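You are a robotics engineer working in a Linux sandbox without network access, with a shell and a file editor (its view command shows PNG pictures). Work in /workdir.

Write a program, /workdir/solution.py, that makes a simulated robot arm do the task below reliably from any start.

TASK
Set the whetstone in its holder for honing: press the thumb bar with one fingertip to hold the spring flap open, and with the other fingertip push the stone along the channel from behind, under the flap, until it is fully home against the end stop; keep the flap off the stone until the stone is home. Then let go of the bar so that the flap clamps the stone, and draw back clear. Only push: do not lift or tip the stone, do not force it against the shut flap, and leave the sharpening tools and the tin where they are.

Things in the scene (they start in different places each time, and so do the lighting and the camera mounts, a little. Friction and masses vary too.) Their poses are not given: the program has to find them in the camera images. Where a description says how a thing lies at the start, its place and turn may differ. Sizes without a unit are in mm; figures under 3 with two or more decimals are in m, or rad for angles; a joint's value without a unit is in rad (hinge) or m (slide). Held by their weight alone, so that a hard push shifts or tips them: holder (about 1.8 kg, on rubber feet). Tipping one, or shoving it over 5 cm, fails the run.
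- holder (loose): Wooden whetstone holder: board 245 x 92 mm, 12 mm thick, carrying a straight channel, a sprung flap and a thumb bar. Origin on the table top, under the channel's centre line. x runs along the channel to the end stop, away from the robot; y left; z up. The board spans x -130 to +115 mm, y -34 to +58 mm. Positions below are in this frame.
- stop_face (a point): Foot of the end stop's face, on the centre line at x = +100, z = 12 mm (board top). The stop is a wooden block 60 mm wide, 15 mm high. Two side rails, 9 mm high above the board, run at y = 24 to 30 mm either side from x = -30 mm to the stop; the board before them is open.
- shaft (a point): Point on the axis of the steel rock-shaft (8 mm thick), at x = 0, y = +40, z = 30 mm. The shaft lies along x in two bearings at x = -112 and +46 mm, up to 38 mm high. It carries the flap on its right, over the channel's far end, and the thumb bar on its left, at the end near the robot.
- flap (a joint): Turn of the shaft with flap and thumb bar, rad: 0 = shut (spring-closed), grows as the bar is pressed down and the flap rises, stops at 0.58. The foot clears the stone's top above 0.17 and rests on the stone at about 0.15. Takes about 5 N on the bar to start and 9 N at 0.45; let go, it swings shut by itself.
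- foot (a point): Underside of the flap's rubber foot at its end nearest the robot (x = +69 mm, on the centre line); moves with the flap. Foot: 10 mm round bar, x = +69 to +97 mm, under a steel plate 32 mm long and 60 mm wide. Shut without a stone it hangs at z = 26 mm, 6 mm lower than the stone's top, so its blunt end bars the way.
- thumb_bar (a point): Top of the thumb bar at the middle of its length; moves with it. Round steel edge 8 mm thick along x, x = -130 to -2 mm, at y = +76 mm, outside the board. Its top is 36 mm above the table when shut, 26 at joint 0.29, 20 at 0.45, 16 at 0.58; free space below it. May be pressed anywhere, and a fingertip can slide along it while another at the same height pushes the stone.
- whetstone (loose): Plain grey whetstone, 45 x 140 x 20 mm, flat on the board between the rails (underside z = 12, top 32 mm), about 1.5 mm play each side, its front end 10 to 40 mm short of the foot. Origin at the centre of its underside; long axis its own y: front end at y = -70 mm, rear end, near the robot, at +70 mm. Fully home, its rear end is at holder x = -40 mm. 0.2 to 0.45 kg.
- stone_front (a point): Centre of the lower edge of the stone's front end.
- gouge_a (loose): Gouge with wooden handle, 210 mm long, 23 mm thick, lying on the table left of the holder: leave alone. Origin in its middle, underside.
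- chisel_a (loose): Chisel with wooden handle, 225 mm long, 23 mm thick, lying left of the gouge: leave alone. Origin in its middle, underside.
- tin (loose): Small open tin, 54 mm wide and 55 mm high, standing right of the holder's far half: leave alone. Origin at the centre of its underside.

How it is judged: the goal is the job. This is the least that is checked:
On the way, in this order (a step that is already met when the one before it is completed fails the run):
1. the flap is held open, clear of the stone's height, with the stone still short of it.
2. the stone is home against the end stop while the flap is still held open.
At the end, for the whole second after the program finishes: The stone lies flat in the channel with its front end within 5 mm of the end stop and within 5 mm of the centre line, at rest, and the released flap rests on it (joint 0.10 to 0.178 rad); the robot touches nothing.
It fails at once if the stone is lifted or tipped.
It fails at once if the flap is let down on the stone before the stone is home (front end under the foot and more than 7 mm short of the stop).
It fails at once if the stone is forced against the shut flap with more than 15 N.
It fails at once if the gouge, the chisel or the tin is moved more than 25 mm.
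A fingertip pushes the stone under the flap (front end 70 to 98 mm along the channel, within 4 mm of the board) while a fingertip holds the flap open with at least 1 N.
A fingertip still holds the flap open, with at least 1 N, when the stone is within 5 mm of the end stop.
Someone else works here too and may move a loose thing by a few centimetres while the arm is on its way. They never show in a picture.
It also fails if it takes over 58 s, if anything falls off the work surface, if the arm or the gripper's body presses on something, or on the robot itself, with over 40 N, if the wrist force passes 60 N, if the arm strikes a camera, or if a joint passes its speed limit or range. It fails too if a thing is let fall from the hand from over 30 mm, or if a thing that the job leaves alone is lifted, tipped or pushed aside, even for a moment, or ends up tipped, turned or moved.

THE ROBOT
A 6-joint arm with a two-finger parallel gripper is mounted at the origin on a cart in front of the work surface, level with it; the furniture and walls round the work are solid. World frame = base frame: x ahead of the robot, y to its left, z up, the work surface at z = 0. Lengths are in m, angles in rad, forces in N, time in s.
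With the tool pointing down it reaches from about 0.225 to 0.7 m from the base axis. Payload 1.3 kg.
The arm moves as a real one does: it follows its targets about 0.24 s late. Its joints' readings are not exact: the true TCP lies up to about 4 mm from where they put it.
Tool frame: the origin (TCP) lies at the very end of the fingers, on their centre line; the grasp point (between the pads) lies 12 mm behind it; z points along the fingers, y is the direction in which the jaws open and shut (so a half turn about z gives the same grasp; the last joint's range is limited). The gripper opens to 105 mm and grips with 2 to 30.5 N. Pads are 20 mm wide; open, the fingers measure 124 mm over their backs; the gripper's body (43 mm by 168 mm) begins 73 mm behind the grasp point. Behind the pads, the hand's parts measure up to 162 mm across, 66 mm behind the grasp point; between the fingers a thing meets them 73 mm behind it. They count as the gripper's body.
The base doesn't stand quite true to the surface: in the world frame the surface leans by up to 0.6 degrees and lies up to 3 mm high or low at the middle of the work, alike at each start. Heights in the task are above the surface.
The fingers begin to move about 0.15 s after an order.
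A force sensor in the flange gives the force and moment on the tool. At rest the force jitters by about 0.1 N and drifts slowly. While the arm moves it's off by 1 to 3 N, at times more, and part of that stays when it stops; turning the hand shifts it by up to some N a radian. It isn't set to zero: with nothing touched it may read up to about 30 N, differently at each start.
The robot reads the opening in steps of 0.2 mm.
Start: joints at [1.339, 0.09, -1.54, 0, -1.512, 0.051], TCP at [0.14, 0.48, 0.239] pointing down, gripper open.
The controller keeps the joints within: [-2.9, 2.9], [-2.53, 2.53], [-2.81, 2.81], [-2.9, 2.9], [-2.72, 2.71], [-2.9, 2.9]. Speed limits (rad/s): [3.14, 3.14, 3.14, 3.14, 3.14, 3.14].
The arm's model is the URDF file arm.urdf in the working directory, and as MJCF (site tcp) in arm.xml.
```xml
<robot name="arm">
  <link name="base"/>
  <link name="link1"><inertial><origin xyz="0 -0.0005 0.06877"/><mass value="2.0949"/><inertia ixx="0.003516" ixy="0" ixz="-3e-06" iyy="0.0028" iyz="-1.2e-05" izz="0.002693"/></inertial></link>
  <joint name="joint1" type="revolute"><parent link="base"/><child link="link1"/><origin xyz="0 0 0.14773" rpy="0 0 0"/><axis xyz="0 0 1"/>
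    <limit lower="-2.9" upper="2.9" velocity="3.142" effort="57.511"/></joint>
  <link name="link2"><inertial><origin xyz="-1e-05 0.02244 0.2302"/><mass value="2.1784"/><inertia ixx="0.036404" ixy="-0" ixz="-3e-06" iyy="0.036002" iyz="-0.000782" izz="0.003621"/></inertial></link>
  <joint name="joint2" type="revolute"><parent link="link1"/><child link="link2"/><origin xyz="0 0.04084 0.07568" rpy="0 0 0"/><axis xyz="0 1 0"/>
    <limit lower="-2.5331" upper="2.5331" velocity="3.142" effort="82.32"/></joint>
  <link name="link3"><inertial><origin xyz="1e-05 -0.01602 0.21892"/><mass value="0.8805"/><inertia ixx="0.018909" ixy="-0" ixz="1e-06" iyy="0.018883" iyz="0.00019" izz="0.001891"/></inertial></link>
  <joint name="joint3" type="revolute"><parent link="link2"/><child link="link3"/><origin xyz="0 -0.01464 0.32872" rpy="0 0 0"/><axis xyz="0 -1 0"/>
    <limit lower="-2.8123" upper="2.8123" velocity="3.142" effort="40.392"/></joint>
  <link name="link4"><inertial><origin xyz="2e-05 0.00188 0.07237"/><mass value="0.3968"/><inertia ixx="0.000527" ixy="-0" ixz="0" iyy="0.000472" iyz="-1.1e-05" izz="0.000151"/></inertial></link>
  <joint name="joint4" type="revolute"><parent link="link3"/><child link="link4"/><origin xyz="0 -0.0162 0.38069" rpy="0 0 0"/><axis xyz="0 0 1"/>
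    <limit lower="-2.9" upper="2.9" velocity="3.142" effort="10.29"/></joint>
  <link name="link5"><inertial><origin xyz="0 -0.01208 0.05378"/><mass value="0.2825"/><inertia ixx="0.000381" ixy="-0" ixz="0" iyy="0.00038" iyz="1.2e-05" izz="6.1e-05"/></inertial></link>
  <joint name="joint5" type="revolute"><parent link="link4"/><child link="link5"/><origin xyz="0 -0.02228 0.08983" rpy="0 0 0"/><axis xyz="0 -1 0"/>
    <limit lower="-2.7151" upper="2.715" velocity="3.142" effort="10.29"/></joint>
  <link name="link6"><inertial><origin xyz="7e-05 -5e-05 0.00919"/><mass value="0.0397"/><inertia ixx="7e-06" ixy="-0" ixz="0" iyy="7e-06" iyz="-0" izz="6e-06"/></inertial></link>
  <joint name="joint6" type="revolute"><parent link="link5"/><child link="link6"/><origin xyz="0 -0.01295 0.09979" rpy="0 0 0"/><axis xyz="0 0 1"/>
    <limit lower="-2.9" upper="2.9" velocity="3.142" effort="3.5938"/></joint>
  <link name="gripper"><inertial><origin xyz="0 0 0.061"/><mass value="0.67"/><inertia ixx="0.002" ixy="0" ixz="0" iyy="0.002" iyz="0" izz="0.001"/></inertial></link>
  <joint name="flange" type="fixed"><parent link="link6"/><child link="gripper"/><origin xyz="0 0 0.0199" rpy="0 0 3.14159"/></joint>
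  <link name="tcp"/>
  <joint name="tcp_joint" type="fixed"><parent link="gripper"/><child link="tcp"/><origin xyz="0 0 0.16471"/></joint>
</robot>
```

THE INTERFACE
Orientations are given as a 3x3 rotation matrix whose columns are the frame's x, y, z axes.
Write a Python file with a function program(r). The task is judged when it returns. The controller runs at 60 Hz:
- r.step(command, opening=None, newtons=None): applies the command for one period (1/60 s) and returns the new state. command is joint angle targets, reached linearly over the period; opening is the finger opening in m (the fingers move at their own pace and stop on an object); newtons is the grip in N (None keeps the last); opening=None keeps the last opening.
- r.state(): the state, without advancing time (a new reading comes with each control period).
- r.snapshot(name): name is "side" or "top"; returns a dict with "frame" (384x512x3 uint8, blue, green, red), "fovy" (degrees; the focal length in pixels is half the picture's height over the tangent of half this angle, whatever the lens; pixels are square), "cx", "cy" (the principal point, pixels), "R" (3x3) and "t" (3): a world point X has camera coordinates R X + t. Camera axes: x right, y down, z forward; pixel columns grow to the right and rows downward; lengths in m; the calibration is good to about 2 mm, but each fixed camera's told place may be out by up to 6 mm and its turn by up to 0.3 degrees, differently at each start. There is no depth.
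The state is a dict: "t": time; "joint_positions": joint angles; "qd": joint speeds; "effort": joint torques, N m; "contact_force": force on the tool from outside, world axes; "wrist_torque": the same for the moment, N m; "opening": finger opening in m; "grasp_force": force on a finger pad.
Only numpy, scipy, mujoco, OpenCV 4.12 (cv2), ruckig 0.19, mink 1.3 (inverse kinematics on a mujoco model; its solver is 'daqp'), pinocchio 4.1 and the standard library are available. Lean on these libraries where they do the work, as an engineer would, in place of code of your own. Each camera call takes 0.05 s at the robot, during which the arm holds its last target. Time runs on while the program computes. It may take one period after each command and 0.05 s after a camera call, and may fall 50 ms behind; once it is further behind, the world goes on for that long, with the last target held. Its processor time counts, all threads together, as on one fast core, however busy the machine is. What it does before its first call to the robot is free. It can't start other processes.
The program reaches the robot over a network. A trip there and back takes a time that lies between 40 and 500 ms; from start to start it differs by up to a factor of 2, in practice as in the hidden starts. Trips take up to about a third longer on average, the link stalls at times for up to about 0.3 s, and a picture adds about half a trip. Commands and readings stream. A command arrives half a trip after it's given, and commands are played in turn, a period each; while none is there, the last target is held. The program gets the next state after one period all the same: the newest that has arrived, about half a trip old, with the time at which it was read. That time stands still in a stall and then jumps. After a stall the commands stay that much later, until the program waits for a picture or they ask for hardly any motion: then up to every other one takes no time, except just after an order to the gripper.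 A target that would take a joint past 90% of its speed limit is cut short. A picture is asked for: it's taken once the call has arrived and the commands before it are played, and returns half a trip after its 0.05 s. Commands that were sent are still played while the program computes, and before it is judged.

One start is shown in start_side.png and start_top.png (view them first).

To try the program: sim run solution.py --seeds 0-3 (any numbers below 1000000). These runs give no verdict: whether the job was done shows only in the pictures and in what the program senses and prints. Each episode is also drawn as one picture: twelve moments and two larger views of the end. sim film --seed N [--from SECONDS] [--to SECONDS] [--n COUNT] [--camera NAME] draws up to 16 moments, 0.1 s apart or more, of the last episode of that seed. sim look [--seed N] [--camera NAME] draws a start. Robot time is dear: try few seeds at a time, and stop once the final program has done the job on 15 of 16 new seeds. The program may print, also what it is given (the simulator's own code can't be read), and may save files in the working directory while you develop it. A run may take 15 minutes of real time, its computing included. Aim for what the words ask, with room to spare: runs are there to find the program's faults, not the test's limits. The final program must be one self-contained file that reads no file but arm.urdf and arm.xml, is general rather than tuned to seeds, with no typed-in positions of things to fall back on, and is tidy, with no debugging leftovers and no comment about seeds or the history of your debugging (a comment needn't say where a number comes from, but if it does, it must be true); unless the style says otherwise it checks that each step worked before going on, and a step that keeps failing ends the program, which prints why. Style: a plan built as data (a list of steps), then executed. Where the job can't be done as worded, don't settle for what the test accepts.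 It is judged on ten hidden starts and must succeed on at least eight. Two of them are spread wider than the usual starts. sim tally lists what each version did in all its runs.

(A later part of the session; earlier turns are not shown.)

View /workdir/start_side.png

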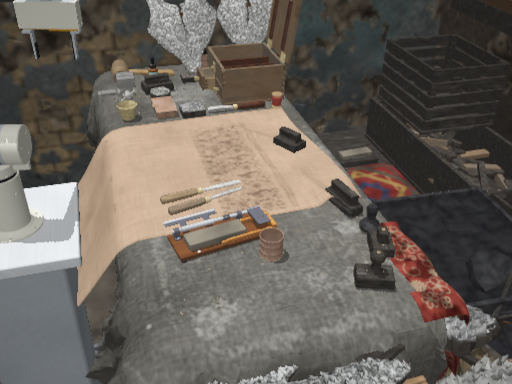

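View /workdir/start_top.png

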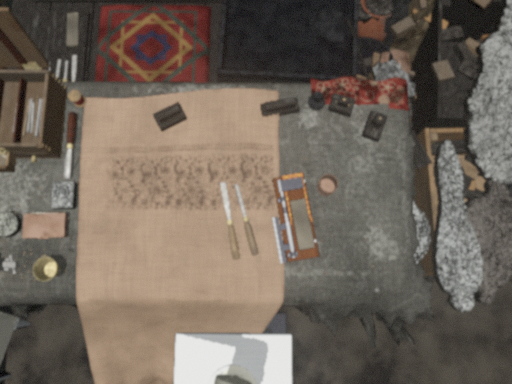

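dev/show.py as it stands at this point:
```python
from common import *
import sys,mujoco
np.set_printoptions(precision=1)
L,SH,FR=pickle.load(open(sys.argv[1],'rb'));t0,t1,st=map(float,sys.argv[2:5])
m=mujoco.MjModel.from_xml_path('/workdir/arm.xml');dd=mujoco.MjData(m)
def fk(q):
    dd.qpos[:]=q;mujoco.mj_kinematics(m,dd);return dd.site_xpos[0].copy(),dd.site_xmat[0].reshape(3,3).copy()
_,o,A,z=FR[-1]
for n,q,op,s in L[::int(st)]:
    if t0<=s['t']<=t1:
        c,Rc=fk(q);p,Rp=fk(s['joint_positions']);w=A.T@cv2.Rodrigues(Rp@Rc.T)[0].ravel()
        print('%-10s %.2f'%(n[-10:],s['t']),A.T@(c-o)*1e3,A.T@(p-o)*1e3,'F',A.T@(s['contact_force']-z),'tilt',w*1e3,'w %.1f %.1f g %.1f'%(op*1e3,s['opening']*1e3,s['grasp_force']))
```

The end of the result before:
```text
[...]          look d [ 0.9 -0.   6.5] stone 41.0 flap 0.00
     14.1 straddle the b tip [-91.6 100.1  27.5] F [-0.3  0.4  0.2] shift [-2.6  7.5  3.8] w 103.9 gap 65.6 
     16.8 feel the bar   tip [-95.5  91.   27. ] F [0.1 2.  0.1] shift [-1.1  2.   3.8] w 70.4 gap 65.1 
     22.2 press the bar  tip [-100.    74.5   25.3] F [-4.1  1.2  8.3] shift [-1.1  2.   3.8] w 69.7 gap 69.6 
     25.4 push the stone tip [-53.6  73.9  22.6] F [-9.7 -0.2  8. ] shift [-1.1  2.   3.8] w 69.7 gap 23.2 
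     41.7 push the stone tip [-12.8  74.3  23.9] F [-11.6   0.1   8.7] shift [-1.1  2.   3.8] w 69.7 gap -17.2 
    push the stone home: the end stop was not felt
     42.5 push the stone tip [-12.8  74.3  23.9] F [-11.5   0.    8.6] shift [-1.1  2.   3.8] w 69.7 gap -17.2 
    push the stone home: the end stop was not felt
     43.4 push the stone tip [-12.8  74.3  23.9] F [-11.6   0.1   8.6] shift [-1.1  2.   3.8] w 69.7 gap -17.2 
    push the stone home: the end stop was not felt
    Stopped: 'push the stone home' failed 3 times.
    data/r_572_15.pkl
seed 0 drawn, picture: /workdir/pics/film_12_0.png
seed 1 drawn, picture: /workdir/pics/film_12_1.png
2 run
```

```bash
cd /workdir/dev; python3 show.py ../data/r_548_114.pkl 21.5 37 10 | cut -c1-130; echo; python3 show.py ../data/r_572_15.pkl 22 42 12| cut -c1-130
```

View /workdir/pics/film_12_1.png

```text
ss the bar 21.52 [-99.5  36.3  23.5] [-98.9  36.6  25.9] F [-5.   0.7  7.7] tilt [ 0.8 -1.4  1.3] w 69.7 69.7 g 3.8
ss the bar 21.74 [-99.5  36.3  23.5] [-98.9  36.5  25.5] F [-4.9 -0.5  7.8] tilt [ 0.8 -1.4  1.3] w 69.7 69.7 g 3.9
ss the bar 21.88 [-99.5  36.3  23.5] [-98.9  36.5  25.4] F [-4.8 -0.6  7.3] tilt [ 0.8 -1.4  1.3] w 69.7 69.7 g 3.9
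r the flap 22.07 [-99.3  36.2  23.4] [-98.9  36.5  25.4] F [-4.9 -0.4  7.7] tilt [ 0.8 -1.4  1.3] w 69.7 69.7 g 3.9
r the flap 22.15 [-96.4  36.2  23.3] [-98.9  36.5  25.4] F [-5.2 -0.2  7.8] tilt [ 0.8 -1.4  1.3] w 69.7 69.7 g 3.9
r the flap 22.41 [-93.   36.2  23.1] [-98.9  36.5  25.4] F [-4.4 -0.2  7.9] tilt [ 0.8 -1.3  1.3] w 69.7 69.7 g 3.9
r the flap 22.57 [-89.7  36.2  23. ] [-99.   36.5  25.1] F [-4.7 -0.4  8.2] tilt [ 0.7 -1.1  1.3] w 69.7 69.7 g 4.0
r the flap 22.73 [-86.4  36.1  23. ] [-99.   36.3  23.8] F [-4.4 -0.7  8.3] tilt [0.  0.9 1.4] w 69.7 69.7 g 4.2
r the flap 22.91 [-83.   36.2  23.1] [-98.7  35.8  21.7] F [-9.5 -0.5  9.6] tilt [-1.4  7.2  3.3] w 69.7 69.7 g 4.6
r the flap 23.07 [-79.7  36.2  23.3] [-96.5  35.7  20.9] F [-9.4 -1.2  9.7] tilt [-1.9  9.2  3.7] w 69.7 69.7 g 4.7
r the flap 23.24 [-76.4  36.2  23.5] [-93.1  35.8  20.9] F [-10.1  -0.8   9.3] tilt [-1.8  9.   3.8] w 69.7 69.7 g 4.6
r the flap 23.41 [-73.   36.3  23.7] [-89.6  35.9  21. ] F [-9.5 -0.5  8.7] tilt [-1.7  8.7  3.8] w 69.7 69.7 g 4.5
r the flap 23.57 [-69.7  36.3  23.9] [-86.3  35.9  21.2] F [-9.  -0.5  8.6] tilt [-1.7  8.6  3.8] w 69.7 69.7 g 4.4
r the flap 23.73 [-66.4  36.3  24.1] [-83.7  35.9  21.1] F [-10.1  -0.8   8.9] tilt [-1.9  9.6  3.7] w 69.7 69.7 g 4.8
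r the flap 23.91 [-63.   36.4  24.3] [-80.1  35.9  21.2] F [-9.5 -0.6  8.2] tilt [-1.9  9.8  3.7] w 69.7 69.7 g 4.7
r the flap 24.06 [-59.7  36.4  24.5] [-77.1  36.   21.3] F [-9.8 -0.5  7.5] tilt [-1.9  9.9  3.7] w 69.7 69.7 g 4.6
r the flap 24.06 [-56.4  36.4  24.7] [-77.1  36.   21.3] F [-9.8 -0.5  7.5] tilt [-1.9  9.9  3.7] w 69.7 69.7 g 4.6
r the flap 24.41 [-53.   36.4  24.9] [-70.1  36.1  21.7] F [-9.8 -0.4  8.1] tilt [-1.8  9.8  3.6] w 69.7 69.7 g 4.6
r the flap 24.50 [-51.2  36.5  25.1] [-68.3  36.1  21.8] F [-9.7 -0.8  7.7] tilt [-1.8  9.8  3.6] w 69.7 69.7 g 4.5
stone home 24.73 [-50.7  36.5  25.3] [-63.9  36.1  22.1] F [-10.2  -0.9   7.9] tilt [-1.8  9.7  3.5] w 69.7 69.7 g 4.5
stone home 24.88 [-50.1  36.5  25.5] [-61.1  36.2  22.3] F [-9.7 -0.4  7.7] tilt [-1.8  9.6  3.5] w 69.7 69.7 g 4.5
stone home 25.07 [-49.4  36.5  25.7] [-57.7  36.2  22.5] F [-9.  -0.6  7.5] tilt [-1.7  9.6  3.5] w 69.7 69.7 g 4.4
stone home 25.23 [-48.7  36.5  25.8] [-56.4  36.2  22.7] F [-8.9 -0.6  7.2] tilt [-1.7  9.6  3.4] w 69.7 69.7 g 4.4
stone home 25.39 [-48.1  36.5  26. ] [-55.7  36.2  22.8] F [-9.8 -0.6  7.7] tilt [-1.9 10.1  3.6] w 69.7 69.7 g 4.3
stone home 25.52 [-47.4  36.5  26.1] [-54.9  36.2  23.1] F [-9.  -0.4  7.3] tilt [-1.7  9.5  3.4] w 69.7 69.7 g 4.3
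stone home 25.74 [-46.7  36.5  26.2] [-54.   36.3  23.3] F [-8.7 -0.2  7.7] tilt [-1.7  9.5  3.5] w 69.7 69.7 g 4.3
stone home 25.78 [-46.1  36.5  26.3] [-53.8  36.3  23.3] F [-8.6 -0.1  7.5] tilt [-1.7  9.4  3.4] w 69.7 69.7 g 4.3
stone home 26.06 [-45.4  36.5  26.3] [-52.7  36.3  23.6] F [-9.3 -0.6  8. ] tilt [-1.7  9.4  3.5] w 69.7 69.7 g 4.2
stone home 26.24 [-44.7  36.5  26.4] [-52.   36.3  23.7] F [-9.4 -0.7  7.4] tilt [-1.7  9.5  3.4] w 69.7 69.7 g 4.2
stone home 26.41 [-44.1  36.5  26.4] [-51.5  36.3  23.7] F [-8.8 -0.7  7. ] tilt [-1.8 10.   3.7] w 69.7 69.7 g 4.3
stone home 26.53 [-43.4  36.5  26.5] [-50.8  36.3  23.8] F [-8.8 -0.5  7.2] tilt [-1.7  9.3  3.3] w 69.7 69.7 g 4.2
stone home 26.71 [-42.7  36.4  26.5] [-50.2  36.3  23.9] F [-9.3 -0.6  6.9] tilt [-1.8  9.8  3.5] w 69.7 69.7 g 4.2
stone home 26.88 [-42.1  36.4  26.5] [-49.5  36.2  24. ] F [-9.8 -0.7  7.5] tilt [-1.7  9.7  3.6] w 69.7 69.7 g 4.3
stone home 26.92 [-41.4  36.4  26.5] [-49.5  36.2  23.9] F [-9.8 -0.6  7.6] tilt [-1.8 10.   3.6] w 69.7 69.7 g 4.4
stone home 27.24 [-40.7  36.4  26.6] [-48.   36.2  24. ] F [-9.1 -0.2  7.2] tilt [-1.7  9.7  3.4] w 69.7 69.7 g 4.1
stone home 27.39 [-40.1  36.4  26.6] [-47.5  36.2  24.1] F [-9.6 -0.3  7.1] tilt [-1.7  9.7  3.5] w 69.7 69.7 g 4.3
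stone home 27.57 [-39.4  36.4  26.6] [-46.7  36.2  24.1] F [-8.9 -0.6  7.5] tilt [-1.7  9.5  3.3] w 69.7 69.7 g 4.1
stone home 27.74 [-38.7  36.4  26.6] [-46.2  36.2  24.1] F [-8.9 -0.8  7.1] tilt [-1.8  9.9  3.5] w 69.7 69.7 g 4.2
stone home 27.88 [-38.1  36.4  26.6] [-45.5  36.2  24.2] F [-9.4 -0.7  7.4] tilt [-1.7  9.4  3.3] w 69.7 69.7 g 4.2
stone home 28.07 [-37.4  36.5  26.6] [-44.7  36.2  24.2] F [-9.4 -0.6  7.9] tilt [-1.7  9.5  3.2] w 69.7 69.7 g 4.2
stone home 28.19 [-36.7  36.5  26.6] [-44.5  36.2  24.1] F [-10.2  -0.8   8. ] tilt [-1.8 10.   3.5] w 69.7 69.7 g 4.4
stone home 28.40 [-36.1  36.5  26.6] [-43.5  36.2  24.2] F [-9.5 -0.6  7.7] tilt [-1.7  9.6  3.4] w 69.7 69.7 g 4.3
stone home 28.42 [-35.4  36.5  26.6] [-43.4  36.2  24.2] F [-10.   -0.5   8. ] tilt [-1.7  9.8  3.4] w 69.7 69.7 g 4.3
stone home 28.74 [-34.7  36.5  26.6] [-42.2  36.1  24.2] F [-9.6 -0.8  7.6] tilt [-1.8  9.9  3.3] w 69.7 69.7 g 4.2
stone home 28.89 [-34.1  36.5  26.6] [-41.6  36.1  24.2] F [-9.3 -0.6  7.7] tilt [-1.7  9.7  3.3] w 69.7 69.7 g 4.3
stone home 29.07 [-33.4  36.5  26.6] [-40.9  36.2  24.2] F [-8.5 -1.1  7.2] tilt [-1.7  9.6  3.2] w 69.7 69.7 g 4.2
stone home 29.24 [-32.7  36.5  26.6] [-40.3  36.2  24.2] F [-8.7 -1.   7. ] tilt [-1.7  9.6  3.2] w 69.7 69.7 g 4.2
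stone home 29.41 [-32.1  36.5  26.6] [-39.7  36.1  24.2] F [-8.9 -1.2  7.7] tilt [-1.8  9.9  3.3] w 69.7 69.7 g 4.2
stone home 29.56 [-31.4  36.5  26.6] [-39.   36.2  24.2] F [-9.7 -0.7  7.3] tilt [-1.7  9.6  3.3] w 69.7 69.7 g 4.3
stone home 29.74 [-30.7  36.5  26.6] [-38.2  36.2  24.2] F [-8.8 -0.4  7.2] tilt [-1.7  9.5  3.1] w 69.7 69.7 g 4.2
stone home 29.89 [-30.1  36.5  26.6] [-37.7  36.2  24.2] F [-9.2 -0.7  7.2] tilt [-1.7  9.7  3.2] w 69.7 69.7 g 4.2
stone home 30.07 [-29.4  36.5  26.6] [-37.5  36.1  24.1] F [-10.8  -0.6   8.8] tilt [-2.  11.1  3. ] w 69.7 69.7 g 5.3
stone home 30.15 [-28.7  36.5  26.6] [-37.5  36.1  24. ] F [-11.9  -0.9   9.5] tilt [-2.1 11.8  3. ] w 69.7 69.7 g 5.6
stone home 30.38 [-28.1  36.5  26.6] [-36.3  36.2  24.1] F [-10.5  -0.1   7.7] tilt [-2.  11.3  2.3] w 69.7 69.7 g 6.4
stone home 30.56 [-27.4  36.5  26.6] [-35.5  36.2  24.1] F [-10.8  -0.6   8.4] tilt [-1.8 10.8  1.9] w 69.7 69.7 g 6.8
stone home 30.73 [-26.7  36.5  26.6] [-34.8  36.2  24.1] F [-10.5  -0.3   8.3] tilt [-1.8 10.8  1.6] w 69.7 69.7 g 7.1
stone home 30.89 [-26.1  36.6  26.7] [-34.1  36.2  24.1] F [-10.7  -0.3   8.5] tilt [-1.8 10.8  1.3] w 69.7 69.7 g 7.2
stone home 31.07 [-25.4  36.6  26.7] [-33.4  36.2  24.1] F [-10.4  -0.3   8.4] tilt [-1.8 10.8  0.9] w 69.7 69.7 g 7.3
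stone home 31.24 [-24.7  36.6  26.7] [-32.7  36.2  24.1] F [-10.3  -0.    7.9] tilt [-1.8 10.8  0.6] w 69.7 69.7 g 7.4
stone home 31.41 [-24.1  36.6  26.7] [-32.1  36.2  24.1] F [-10.4  -0.1   8.3] tilt [-1.8 10.8  0.4] w 69.7 69.7 g 7.4
stone home 31.55 [-23.4  36.6  26.7] [-31.5  36.1  24.1] F [-10.3  -0.4   8.2] tilt [-1.8 10.8  0.1] w 69.7 69.7 g 7.4
stone home 31.74 [-22.7  36.6  26.7] [-30.8  36.1  24.1] F [-10.5  -0.2   8. ] tilt [-1.8 10.9 -0.2] w 69.7 69.7 g 7.5
stone home 31.82 [-22.1  36.6  26.7] [-30.5  36.1  24.1] F [-10.2  -0.3   8.2] tilt [-1.8 10.9 -0.3] w 69.7 69.7 g 7.5
stone home 32.08 [-21.4  36.6  26.7] [-29.4  36.1  24.1] F [-10.2  -0.3   8.1] tilt [-1.8 10.9 -0.7] w 69.7 69.7 g 7.5
stone home 32.21 [-20.7  36.6  26.7] [-28.9  36.1  24.1] F [-10.3  -0.5   8. ] tilt [-1.8 10.9 -0.9] w 69.7 69.7 g 7.5
stone home 32.41 [-20.1  36.6  26.8] [-28.1  36.1  24.1] F [-10.6  -0.    8. ] tilt [-1.8 10.9 -1. ] w 69.7 69.7 g 7.6
stone home 32.57 [-19.4  36.7  26.8] [-27.5  36.1  24.1] F [-10.5  -0.4   7.9] tilt [-1.8 10.9 -1.1] w 69.7 69.7 g 7.6
stone home 32.73 [-18.7  36.7  26.8] [-26.8  36.1  24.1] F [-10.3  -0.8   7.7] tilt [-1.8 10.9 -1.2] w 69.7 69.7 g 7.7
stone home 32.91 [-18.1  36.7  26.8] [-26.1  36.1  24.1] F [-10.5  -0.7   7.6] tilt [-1.8 10.9 -1.2] w 69.7 69.7 g 7.7
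stone home 33.04 [-17.4  36.7  26.8] [-25.6  36.1  24.1] F [-10.3  -0.7   7.6] tilt [-1.8 11.  -1.3] w 69.7 69.7 g 7.7
stone home 33.24 [-16.7  36.7  26.8] [-24.8  36.1  24.1] F [-9.9 -0.4  7.6] tilt [-1.8 11.  -1.3] w 69.7 69.7 g 7.7
stone home 33.40 [-16.1  36.7  26.8] [-24.1  36.1  24.1] F [-10.2  -0.3   7.5] tilt [-1.8 11.  -1.4] w 69.7 69.7 g 7.7
stone home 33.58 [-15.4  36.8  26.8] [-23.4  36.1  24.1] F [-10.   -0.3   7.4] tilt [-1.8 11.  -1.4] w 69.7 69.7 g 7.7
stone home 33.73 [-14.7  36.8  26.9] [-22.8  36.1  24.1] F [-10.4  -0.5   7.7] tilt [-1.9 11.  -1.4] w 69.7 69.7 g 7.7
stone home 33.91 [-14.1  36.8  26.9] [-22.1  36.1  24. ] F [-9.8 -0.9  7.5] tilt [-1.9 11.1 -1.5] w 69.7 69.7 g 7.7
stone home 34.08 [-13.4  36.8  26.9] [-21.4  36.1  24. ] F [-10.3  -0.6   7.3] tilt [-1.9 11.1 -1.5] w 69.7 69.7 g 7.8
stone home 34.23 [-12.7  36.8  26.9] [-20.8  36.1  24. ] F [-10.   -0.7   7.2] tilt [-1.9 11.1 -1.5] w 69.7 69.7 g 7.8
stone home 34.39 [-12.1  36.8  26.9] [-20.2  36.2  24.1] F [-10.1  -0.9   7.3] tilt [-1.9 11.1 -1.5] w 69.7 69.7 g 7.7
stone home 34.58 [-11.4  36.8  26.9] [-19.5  36.2  24.1] F [-9.8 -1.1  7.3] tilt [-1.9 11.1 -1.5] w 69.7 69.7 g 7.7
stone home 34.72 [-10.7  36.8  26.9] [-18.9  36.2  24.1] F [-10.1  -0.8   7.7] tilt [-1.9 11.1 -1.5] w 69.7 69.7 g 7.7
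stone home 34.89 [-10.1  36.8  27. ] [-18.2  36.2  24.1] F [-10.2  -0.5   7.3] tilt [-1.9 11.1 -1.5] w 69.7 69.7 g 7.7
stone home 35.08 [-9.4 36.9 27. ] [-17.4  36.2  24.1] F [-9.9 -1.   7.2] tilt [-1.9 11.1 -1.5] w 69.7 69.7 g 7.7
stone home 35.23 [-8.7 36.9 27. ] [-16.9  36.2  24.1] F [-9.8 -0.8  7. ] tilt [-1.9 11.1 -1.5] w 69.7 69.7 g 7.7
stone home 35.39 [-8.1 36.9 27. ] [-16.2  36.2  24.1] F [-10.1  -0.9   6.9] tilt [-1.9 11.1 -1.5] w 69.7 69.7 g 7.7
stone home 35.56 [-8.1 36.9 27. ] [-15.5  36.2  24.1] F [-10.1  -1.3   7.2] tilt [-1.8 11.1 -1.5] w 69.7 69.7 g 7.7
stone home 35.69 [-8.1 36.9 27. ] [-15.   36.2  24.1] F [-9.9 -0.9  7.2] tilt [-1.8 11.1 -1.5] w 69.7 69.7 g 7.7
stone home 35.91 [-8.1 36.9 27. ] [-14.1  36.3  24.1] F [-10.1  -1.2   6.9] tilt [-1.8 11.1 -1.5] w 69.7 69.7 g 7.7
stone home 36.08 [-8.1 36.9 27. ] [-13.7  36.3  24.2] F [-10.1  -1.    7.2] tilt [-1.8 11.1 -1.5] w 69.7 69.7 g 7.7
stone home 36.24 [-8.4 36.9 27. ] [-13.6  36.3  24.2] F [-10.1  -1.    7.6] tilt [-1.8 11.1 -1.5] w 69.7 69.7 g 7.7
stone home 36.42 [-9.1 36.9 27. ] [-13.6  36.3  24.2] F [-10.3  -0.6   7.3] tilt [-1.8 11.1 -1.5] w 69.7 69.7 g 7.7
stone home 36.57 [-9.7 36.9 27. ] [-13.5  36.3  24.2] F [-10.2  -0.8   7.4] tilt [-1.8 11.1 -1.5] w 69.7 69.7 g 7.7
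stone home 36.74 [-10.4  36.9  27. ] [-13.5  36.3  24.2] F [-10.2  -0.8   7.3] tilt [-1.8 11.1 -1.5] w 69.7 69.7 g 7.7
stone home 36.90 [-11.1  36.9  27. ] [-13.5  36.3  24.2] F [-10.1  -1.    7.5] tilt [-1.8 11.1 -1.5] w 69.7 69.7 g 7.7

ss the bar 22.04 [-110.7   36.3   23.5] [-110.2   36.3   25.3] F [-3.9  1.3  8.3] tilt [ 0.1 -1.2  1. ] w 69.7 69.7 g 3.8
r the flap 22.25 [-110.6   36.2   23.5] [-110.2   36.3   25.3] F [-4.   1.2  8.3] tilt [ 0.1 -1.2  1. ] w 69.7 69.7 g 3.8
r the flap 22.45 [-107.3   36.2   23.3] [-110.2   36.3   25.3] F [-4.   1.   8.2] tilt [ 0.1 -1.1  1. ] w 69.7 69.7 g 3.8
r the flap 22.66 [-103.3   36.2   23.2] [-110.3   36.1   24. ] F [-2.7 -0.1  9.1] tilt [0.  0.4 1.1] w 69.7 69.7 g 4.2
r the flap 22.82 [-99.3  36.3  23.3] [-110.1   35.8   22.4] F [-6.6 -0.6  9.6] tilt [0.3 4.8 1.7] w 69.7 69.7 g 4.5
r the flap 23.05 [-95.3  36.3  23.5] [-108.9   35.4   20.8] F [-9.6  1.5  9.6] tilt [ 1.2 11.2  2.1] w 69.7 69.7 g 4.7
r the flap 23.26 [-91.3  36.5  23.8] [-105.    35.2   20.7] F [-9.3  1.   9.2] tilt [ 1.2 11.3  1.4] w 69.7 69.7 g 4.6
r the flap 23.46 [-87.3  36.6  24. ] [-101.    35.2   21. ] F [-9.7  1.1  9.3] tilt [ 1.2 11.3  1.2] w 69.7 69.7 g 4.6
r the flap 23.66 [-83.3  36.7  24.2] [-97.7  35.2  21. ] F [-11.9   0.1  10.7] tilt [ 1.5 13.1  0.5] w 69.7 69.7 g 5.6
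r the flap 23.85 [-79.3  36.9  24.5] [-93.9  35.2  21.1] F [-10.7  -0.    9.6] tilt [ 1.4 12.9  0.4] w 69.7 69.7 g 5.2
r the flap 24.05 [-75.3  37.   24.7] [-90.1  35.3  21.2] F [-10.9   0.3   8.6] tilt [ 1.5 13.1  0.3] w 69.7 69.7 g 5.1
r the flap 24.26 [-71.3  37.1  25. ] [-86.   35.4  21.3] F [-10.3   0.2   8.7] tilt [ 1.5 13.2  0.3] w 69.7 69.7 g 5.0
r the flap 24.46 [-67.3  37.2  25.2] [-81.9  35.5  21.5] F [-10.3   0.    8.3] tilt [ 1.4 13.1  0.3] w 69.7 69.7 g 4.9
r the flap 24.66 [-63.3  37.3  25.4] [-77.8  35.5  21.8] F [-10.1   0.1   7.7] tilt [ 1.3 12.9  0.2] w 69.7 69.7 g 4.8
r the flap 24.85 [-59.3  37.4  25.7] [-74.   35.5  22.1] F [-9.7 -0.5  8.3] tilt [ 1.3 12.8  0.1] w 69.7 69.7 g 4.8
r the flap 25.06 [-55.3  37.4  25.9] [-69.7  35.6  22.3] F [-10.    0.1   7.6] tilt [ 1.2 12.7  0. ] w 69.7 69.7 g 4.7
r the flap 25.26 [-51.5  37.5  26.1] [-65.7  35.6  22.6] F [-9.7 -0.2  8. ] tilt [ 1.2 12.6 -0. ] w 69.7 69.7 g 4.7
stone home 25.46 [-50.9  37.6  26.3] [-61.6  35.6  22.8] F [-9.9 -0.4  7.7] tilt [ 1.1 12.5 -0.1] w 69.7 69.7 g 4.6
stone home 25.66 [-50.1  37.7  26.4] [-58.8  35.6  23. ] F [-9.6 -0.5  7.5] tilt [ 1.1 12.4 -0.2] w 69.7 69.7 g 4.6
stone home 25.85 [-49.3  37.7  26.5] [-57.7  35.7  23.1] F [-9.5 -0.3  7.7] tilt [ 1.1 12.8 -0.3] w 69.7 69.7 g 4.7
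stone home 26.06 [-48.5  37.8  26.6] [-56.9  35.7  23.2] F [-9.3 -1.   7.8] tilt [ 1.2 13.2 -0.4] w 69.7 69.7 g 4.8
stone home 26.26 [-47.7  37.9  26.7] [-55.9  35.8  23.4] F [-10.   -0.5   7.8] tilt [ 1.1 12.7 -0.3] w 69.7 69.7 g 4.6
stone home 26.46 [-46.9  37.9  26.8] [-55.   35.8  23.6] F [-9.6 -0.7  7.6] tilt [ 1.  12.3 -0.5] w 69.7 69.7 g 4.5
stone home 26.66 [-46.1  38.   26.9] [-54.2  35.8  23.7] F [-9.6 -0.9  7.7] tilt [ 1.1 12.5 -0.6] w 69.7 69.7 g 4.5
stone home 26.80 [-45.3  38.   26.9] [-53.8  35.9  23.7] F [-10.9  -1.2   8.4] tilt [ 1.1 12.8 -0.4] w 69.7 69.7 g 4.7
stone home 27.04 [-44.5  38.1  26.9] [-52.8  35.9  23.8] F [-10.5  -0.9   8.1] tilt [ 1.1 12.8 -0.5] w 69.7 69.7 g 4.7
stone home 27.25 [-43.7  38.1  27. ] [-52.3  35.9  23.8] F [-10.3  -1.    8.1] tilt [ 1.1 12.9 -0.7] w 69.7 69.7 g 4.8
stone home 27.44 [-42.9  38.1  27. ] [-51.5  36.   23.9] F [-9.4 -0.3  7.5] tilt [ 1.1 12.6 -0.7] w 69.7 69.7 g 4.5
stone home 27.65 [-42.1  38.2  27. ] [-50.7  36.   23.9] F [-9.9 -0.6  7.2] tilt [ 1.1 12.6 -0.7] w 69.7 69.7 g 4.4
stone home 27.85 [-41.3  38.2  27. ] [-49.9  36.   23.9] F [-9.5 -0.3  7.7] tilt [ 1.1 12.6 -0.7] w 69.7 69.7 g 4.6
stone home 28.06 [-40.5  38.2  27.1] [-49.1  36.   24. ] F [-10.1  -0.5   8. ] tilt [ 1.1 12.7 -0.7] w 69.7 69.7 g 4.6
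stone home 28.25 [-39.7  38.3  27.1] [-48.3  36.1  24. ] F [-10.6  -1.    8. ] tilt [ 1.  12.7 -0.5] w 69.7 69.7 g 4.6
stone home 28.45 [-38.9  38.3  27.1] [-47.5  36.1  24. ] F [-10.   -0.8   8. ] tilt [ 1.  12.6 -0.6] w 69.7 69.7 g 4.6
stone home 28.65 [-38.1  38.3  27.1] [-46.6  36.1  24. ] F [-9.9 -0.7  7.6] tilt [ 1.  12.5 -0.6] w 69.7 69.7 g 4.4
stone home 28.85 [-37.3  38.3  27.1] [-45.8  36.1  24.1] F [-9.8 -0.6  7.2] tilt [ 1.  12.3 -0.7] w 69.7 69.7 g 4.4
stone home 29.03 [-36.5  38.3  27.1] [-45.   36.2  24.1] F [-9.1 -0.5  7.8] tilt [ 0.9 12.2 -0.6] w 69.7 69.7 g 4.4
stone home 29.25 [-35.7  38.3  27.1] [-44.2  36.2  24.1] F [-10.3  -0.6   8. ] tilt [ 1.  12.5 -0.6] w 69.7 69.7 g 4.7
stone home 29.46 [-34.9  38.3  27.1] [-43.3  36.2  24.1] F [-8.7 -0.6  7.5] tilt [ 1.  12.2 -0.6] w 69.7 69.7 g 4.4
stone home 29.64 [-34.1  38.3  27.1] [-42.5  36.2  24.1] F [-9.6 -0.4  7.4] tilt [ 0.9 12.2 -0.5] w 69.7 69.7 g 4.4
stone home 29.84 [-33.3  38.4  27.1] [-41.8  36.2  24.1] F [-10.5  -1.    7.9] tilt [ 1.  12.5 -0.5] w 69.7 69.7 g 4.6
stone home 30.06 [-32.5  38.4  27.1] [-40.9  36.2  24.1] F [-8.9 -0.6  7.4] tilt [ 0.9 12.2 -0.6] w 69.7 69.7 g 4.5
stone home 30.26 [-31.7  38.4  27.1] [-40.   36.2  24.1] F [-9.3 -0.4  7.2] tilt [ 0.9 12.1 -0.6] w 69.7 69.7 g 4.4
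stone home 30.44 [-30.9  38.4  27.1] [-39.4  36.2  24.1] F [-9.8 -0.5  8.1] tilt [ 0.9 12.4 -0.4] w 69.7 69.7 g 4.5
stone home 30.66 [-30.1  38.4  27.1] [-38.7  36.2  24.1] F [-10.5  -0.3   8.4] tilt [ 1.1 12.9 -0.6] w 69.7 69.7 g 5.0
stone home 30.85 [-29.3  38.4  27.1] [-38.6  36.2  24. ] F [-12.7  -0.2  10.1] tilt [ 1.4 14.6 -1.2] w 69.7 69.7 g 5.8
stone home 31.05 [-28.9  38.4  27.1] [-38.   36.3  24. ] F [-11.8   0.2   8.7] tilt [ 1.5 15.1 -2.4] w 69.7 69.7 g 6.4
stone home 31.24 [-28.9  38.4  27.1] [-37.   36.3  24. ] F [-12.1   0.3   9.6] tilt [ 1.4 14.6 -3.1] w 69.7 69.7 g 7.1
stone home 31.46 [-28.9  38.4  27.1] [-36.3  36.3  24. ] F [-11.8   0.6   9.8] tilt [ 1.3 14.1 -3.6] w 69.7 69.7 g 7.5
stone home 31.65 [-28.9  38.4  27.1] [-36.1  36.3  24. ] F [-12.1   0.6   9.7] tilt [ 1.3 14.1 -3.6] w 69.7 69.7 g 7.5
stone home 31.86 [-28.2  38.4  27.1] [-36.1  36.3  24. ] F [-12.5   0.4   9.5] tilt [ 1.4 14.2 -3.6] w 69.7 69.7 g 7.5
stone home 32.05 [-27.4  38.4  27.1] [-36.1  36.3  24. ] F [-12.8   0.5  10. ] tilt [ 1.4 14.7 -3.7] w 69.7 69.7 g 7.7
stone home 32.26 [-27.1  38.4  27.1] [-35.9  36.3  24. ] F [-12.5   0.5   9.5] tilt [ 1.6 15.7 -4. ] w 69.7 69.7 g 7.5
stone home 32.45 [-27.1  38.4  27.1] [-35.   36.3  24. ] F [-12.    0.5   9.3] tilt [ 1.5 15.1 -4.3] w 69.7 69.7 g 7.9
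stone home 32.65 [-27.1  38.4  27.1] [-34.7  36.3  24. ] F [-12.    0.4   9.5] tilt [ 1.5 15.  -4.3] w 69.7 69.7 g 8.0
stone home 32.86 [-27.1  38.4  27.1] [-34.7  36.3  24. ] F [-12.3   0.2   9.6] tilt [ 1.5 15.  -4.4] w 69.7 69.7 g 8.0
stone home 33.04 [-26.3  38.4  27.1] [-34.6  36.3  24. ] F [-12.2   0.3   9.3] tilt [ 1.5 15.  -4.4] w 69.7 69.7 g 8.0
stone home 33.26 [-25.7  38.4  27.1] [-34.6  36.2  24. ] F [-13.6   0.7  10.7] tilt [ 1.6 15.5 -4.4] w 69.7 69.7 g 8.4
stone home 33.46 [-25.7  38.4  27.1] [-33.9  36.2  24. ] F [-12.    0.3   9.2] tilt [ 1.6 15.5 -4.6] w 69.7 69.7 g 8.1
stone home 33.64 [-25.7  38.4  27.1] [-33.4  36.2  24. ] F [-12.2   0.3   9.6] tilt [ 1.5 15.2 -4.7] w 69.7 69.7 g 8.2
stone home 33.86 [-25.7  38.4  27.1] [-33.3  36.2  24. ] F [-11.9   0.6   9.1] tilt [ 1.5 15.1 -4.8] w 69.7 69.7 g 8.2
stone home 34.05 [-25.4  38.4  27.2] [-33.3  36.2  24. ] F [-12.1   0.1   9.2] tilt [ 1.5 15.1 -4.8] w 69.7 69.7 g 8.2
stone home 34.26 [-24.6  38.4  27.2] [-33.3  36.2  24. ] F [-12.7   0.4   9.7] tilt [ 1.5 15.2 -4.8] w 69.7 69.7 g 8.4
stone home 34.46 [-24.4  38.4  27.2] [-33.2  36.2  24. ] F [-14.2   0.8  11.1] tilt [ 1.7 16.1 -4.9] w 69.7 69.7 g 8.6
stone home 34.65 [-24.4  38.4  27.2] [-32.2  36.2  24. ] F [-11.8   0.1   9.7] tilt [ 1.5 15.2 -5. ] w 69.7 69.7 g 8.3
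stone home 34.85 [-24.4  38.4  27.2] [-32.   36.2  24. ] F [-11.8   0.2   9.2] tilt [ 1.5 15.1 -5. ] w 69.7 69.7 g 8.3
stone home 35.05 [-24.3  38.4  27.2] [-31.9  36.2  24. ] F [-12.1   0.2   9. ] tilt [ 1.5 15.1 -5. ] w 69.7 69.7 g 8.3
stone home 35.25 [-23.5  38.4  27.2] [-31.9  36.2  24. ] F [-12.1   0.3   9.4] tilt [ 1.5 15.1 -5. ] w 69.7 69.7 g 8.4
stone home 35.46 [-23.   38.4  27.2] [-31.9  36.2  24. ] F [-13.5   0.4  10.7] tilt [ 1.6 15.7 -5.2] w 69.7 69.7 g 8.9
stone home 35.66 [-23.   38.4  27.2] [-31.   36.2  24. ] F [-11.9   0.3   8.8] tilt [ 1.5 15.2 -5.2] w 69.7 69.7 g 8.3
stone home 35.84 [-23.   38.4  27.2] [-30.6  36.2  24. ] F [-11.7   0.3   8.8] tilt [ 1.5 15.  -5.2] w 69.7 69.7 g 8.4
stone home 36.06 [-23.   38.4  27.2] [-30.5  36.2  24. ] F [-11.7   0.4   9.2] tilt [ 1.5 15.  -5.2] w 69.7 69.7 g 8.4
stone home 36.25 [-22.4  38.4  27.2] [-30.5  36.2  24. ] F [-11.8   0.2   9. ] tilt [ 1.5 15.  -5.2] w 69.7 69.7 g 8.4
stone home 36.46 [-21.6  38.5  27.2] [-30.5  36.1  24. ] F [-13.1   0.5  10.4] tilt [ 1.5 15.1 -5.2] w 69.7 69.7 g 8.8
stone home 36.65 [-21.5  38.5  27.2] [-30.2  36.1  24. ] F [-11.6   0.3   8.9] tilt [ 1.6 15.7 -5.4] w 69.7 69.7 g 8.2
stone home 36.86 [-21.5  38.5  27.2] [-29.3  36.1  24. ] F [-11.6  -0.2   8.7] tilt [ 1.5 15.1 -5.4] w 69.7 69.7 g 8.5
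stone home 37.04 [-21.5  38.5  27.2] [-29.1  36.1  24. ] F [-11.8  -0.2   8.9] tilt [ 1.5 15.  -5.4] w 69.7 69.7 g 8.5
stone home 37.23 [-21.4  38.5  27.2] [-29.1  36.1  24. ] F [-11.9   0.2   9.2] tilt [ 1.5 15.  -5.4] w 69.7 69.7 g 8.5
stone home 37.46 [-20.6  38.5  27.2] [-29.   36.1  24. ] F [-11.7  -0.    9.3] tilt [ 1.5 15.  -5.4] w 69.7 69.7 g 8.5
stone home 37.66 [-20.   38.5  27.2] [-29.   36.1  24. ] F [-13.8   0.6  10.4] tilt [ 1.6 15.7 -5.5] w 69.7 69.7 g 8.9
stone home 37.86 [-20.   38.5  27.2] [-28.1  36.1  24. ] F [-11.3   0.1   8.7] tilt [ 1.5 15.3 -5.5] w 69.7 69.7 g 8.4
stone home 38.06 [-20.   38.5  27.2] [-27.6  36.1  24. ] F [-11.4   0.1   8.5] tilt [ 1.5 15.  -5.5] w 69.7 69.7 g 8.5
stone home 38.26 [-20.   38.5  27.2] [-27.5  36.1  24. ] F [-11.5  -0.    8.7] tilt [ 1.4 14.9 -5.5] w 69.7 69.7 g 8.5
stone home 38.46 [-19.7  38.5  27.2] [-27.5  36.1  24. ] F [-11.4   0.1   9.1] tilt [ 1.4 14.9 -5.5] w 69.7 69.7 g 8.5
stone home 38.66 [-18.9  38.5  27.3] [-27.5  36.1  24. ] F [-12.    0.2   9.2] tilt [ 1.5 15.  -5.5] w 69.7 69.7 g 8.7
stone home 38.86 [-18.2  38.6  27.3] [-27.5  36.1  24. ] F [-13.6   0.4  10.3] tilt [ 1.6 15.8 -5.7] w 69.7 69.7 g 9.0
stone home 38.92 [-18.2  38.6  27.3] [-27.3  36.1  24. ] F [-11.8   0.1   8.8] tilt [ 1.6 15.8 -5.7] w 69.7 69.7 g 8.4
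stone home 39.26 [-18.2  38.6  27.3] [-25.8  36.1  24. ] F [-11.1   0.3   8.8] tilt [ 1.4 14.8 -5.6] w 69.7 69.7 g 8.5
stone home 39.46 [-18.2  38.6  27.3] [-25.7  36.1  24. ] F [-11.5  -0.1   8.6] tilt [ 1.4 14.7 -5.6] w 69.7 69.7 g 8.5
stone home 39.65 [-17.9  38.6  27.3] [-25.7  36.1  24. ] F [-11.3  -0.1   8.7] tilt [ 1.4 14.7 -5.6] w 69.7 69.7 g 8.5
stone home 39.85 [-17.1  38.6  27.3] [-25.7  36.1  24. ] F [-11.7   0.2   8.9] tilt [ 1.4 14.8 -5.6] w 69.7 69.7 g 8.7
stone home 40.06 [-16.6  38.6  27.3] [-25.6  36.1  24. ] F [-13.3   0.6  10. ] tilt [ 1.6 15.8 -5.8] w 69.7 69.7 g 9.0
stone home 40.26 [-16.6  38.6  27.3] [-24.9  36.1  24. ] F [-11.5   0.1   8.9] tilt [ 1.5 15.4 -5.7] w 69.7 69.7 g 8.5
stone home 40.46 [-16.6  38.6  27.3] [-24.3  36.1  24. ] F [-11.3  -0.4   8.6] tilt [ 1.4 15.1 -5.7] w 69.7 69.7 g 8.5
stone home 40.65 [-16.6  38.6  27.3] [-24.2  36.1  24. ] F [-11.8   0.1   8.6] tilt [ 1.4 15.  -5.7] w 69.7 69.7 g 8.6
stone home 40.85 [-16.1  38.6  27.3] [-24.1  36.1  24. ] F [-11.6   0.    8.4] tilt [ 1.4 15.  -5.7] w 69.7 69.7 g 8.6
stone home 41.06 [-15.9  38.6  27.3] [-24.   36.1  24. ] F [-11.4   0.2   8.4] tilt [ 1.4 14.9 -5.6] w 69.7 69.7 g 8.6
stone home 41.26 [-15.9  38.6  27.3] [-23.5  36.1  24. ] F [-11.4  -0.3   8.5] tilt [ 1.3 14.6 -5.7] w 69.7 69.7 g 8.5
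stone home 41.46 [-15.9  38.6  27.3] [-23.3  36.1  24. ] F [-11.4  -0.1   9. ] tilt [ 1.3 14.4 -5.7] w 69.7 69.7 g 8.5
stone home 41.65 [-15.9  38.6  27.3] [-23.3  36.1  24. ] F [-11.8   0.1   8.6] tilt [ 1.3 14.4 -5.7] w 69.7 69.7 g 8.5
stone home 41.86 [-16.1  38.7  27.3] [-23.3  36.1  24. ] F [-11.7  -0.    8.5] tilt [ 1.3 14.4 -5.7] w 69.7 69.7 g 8.6
```

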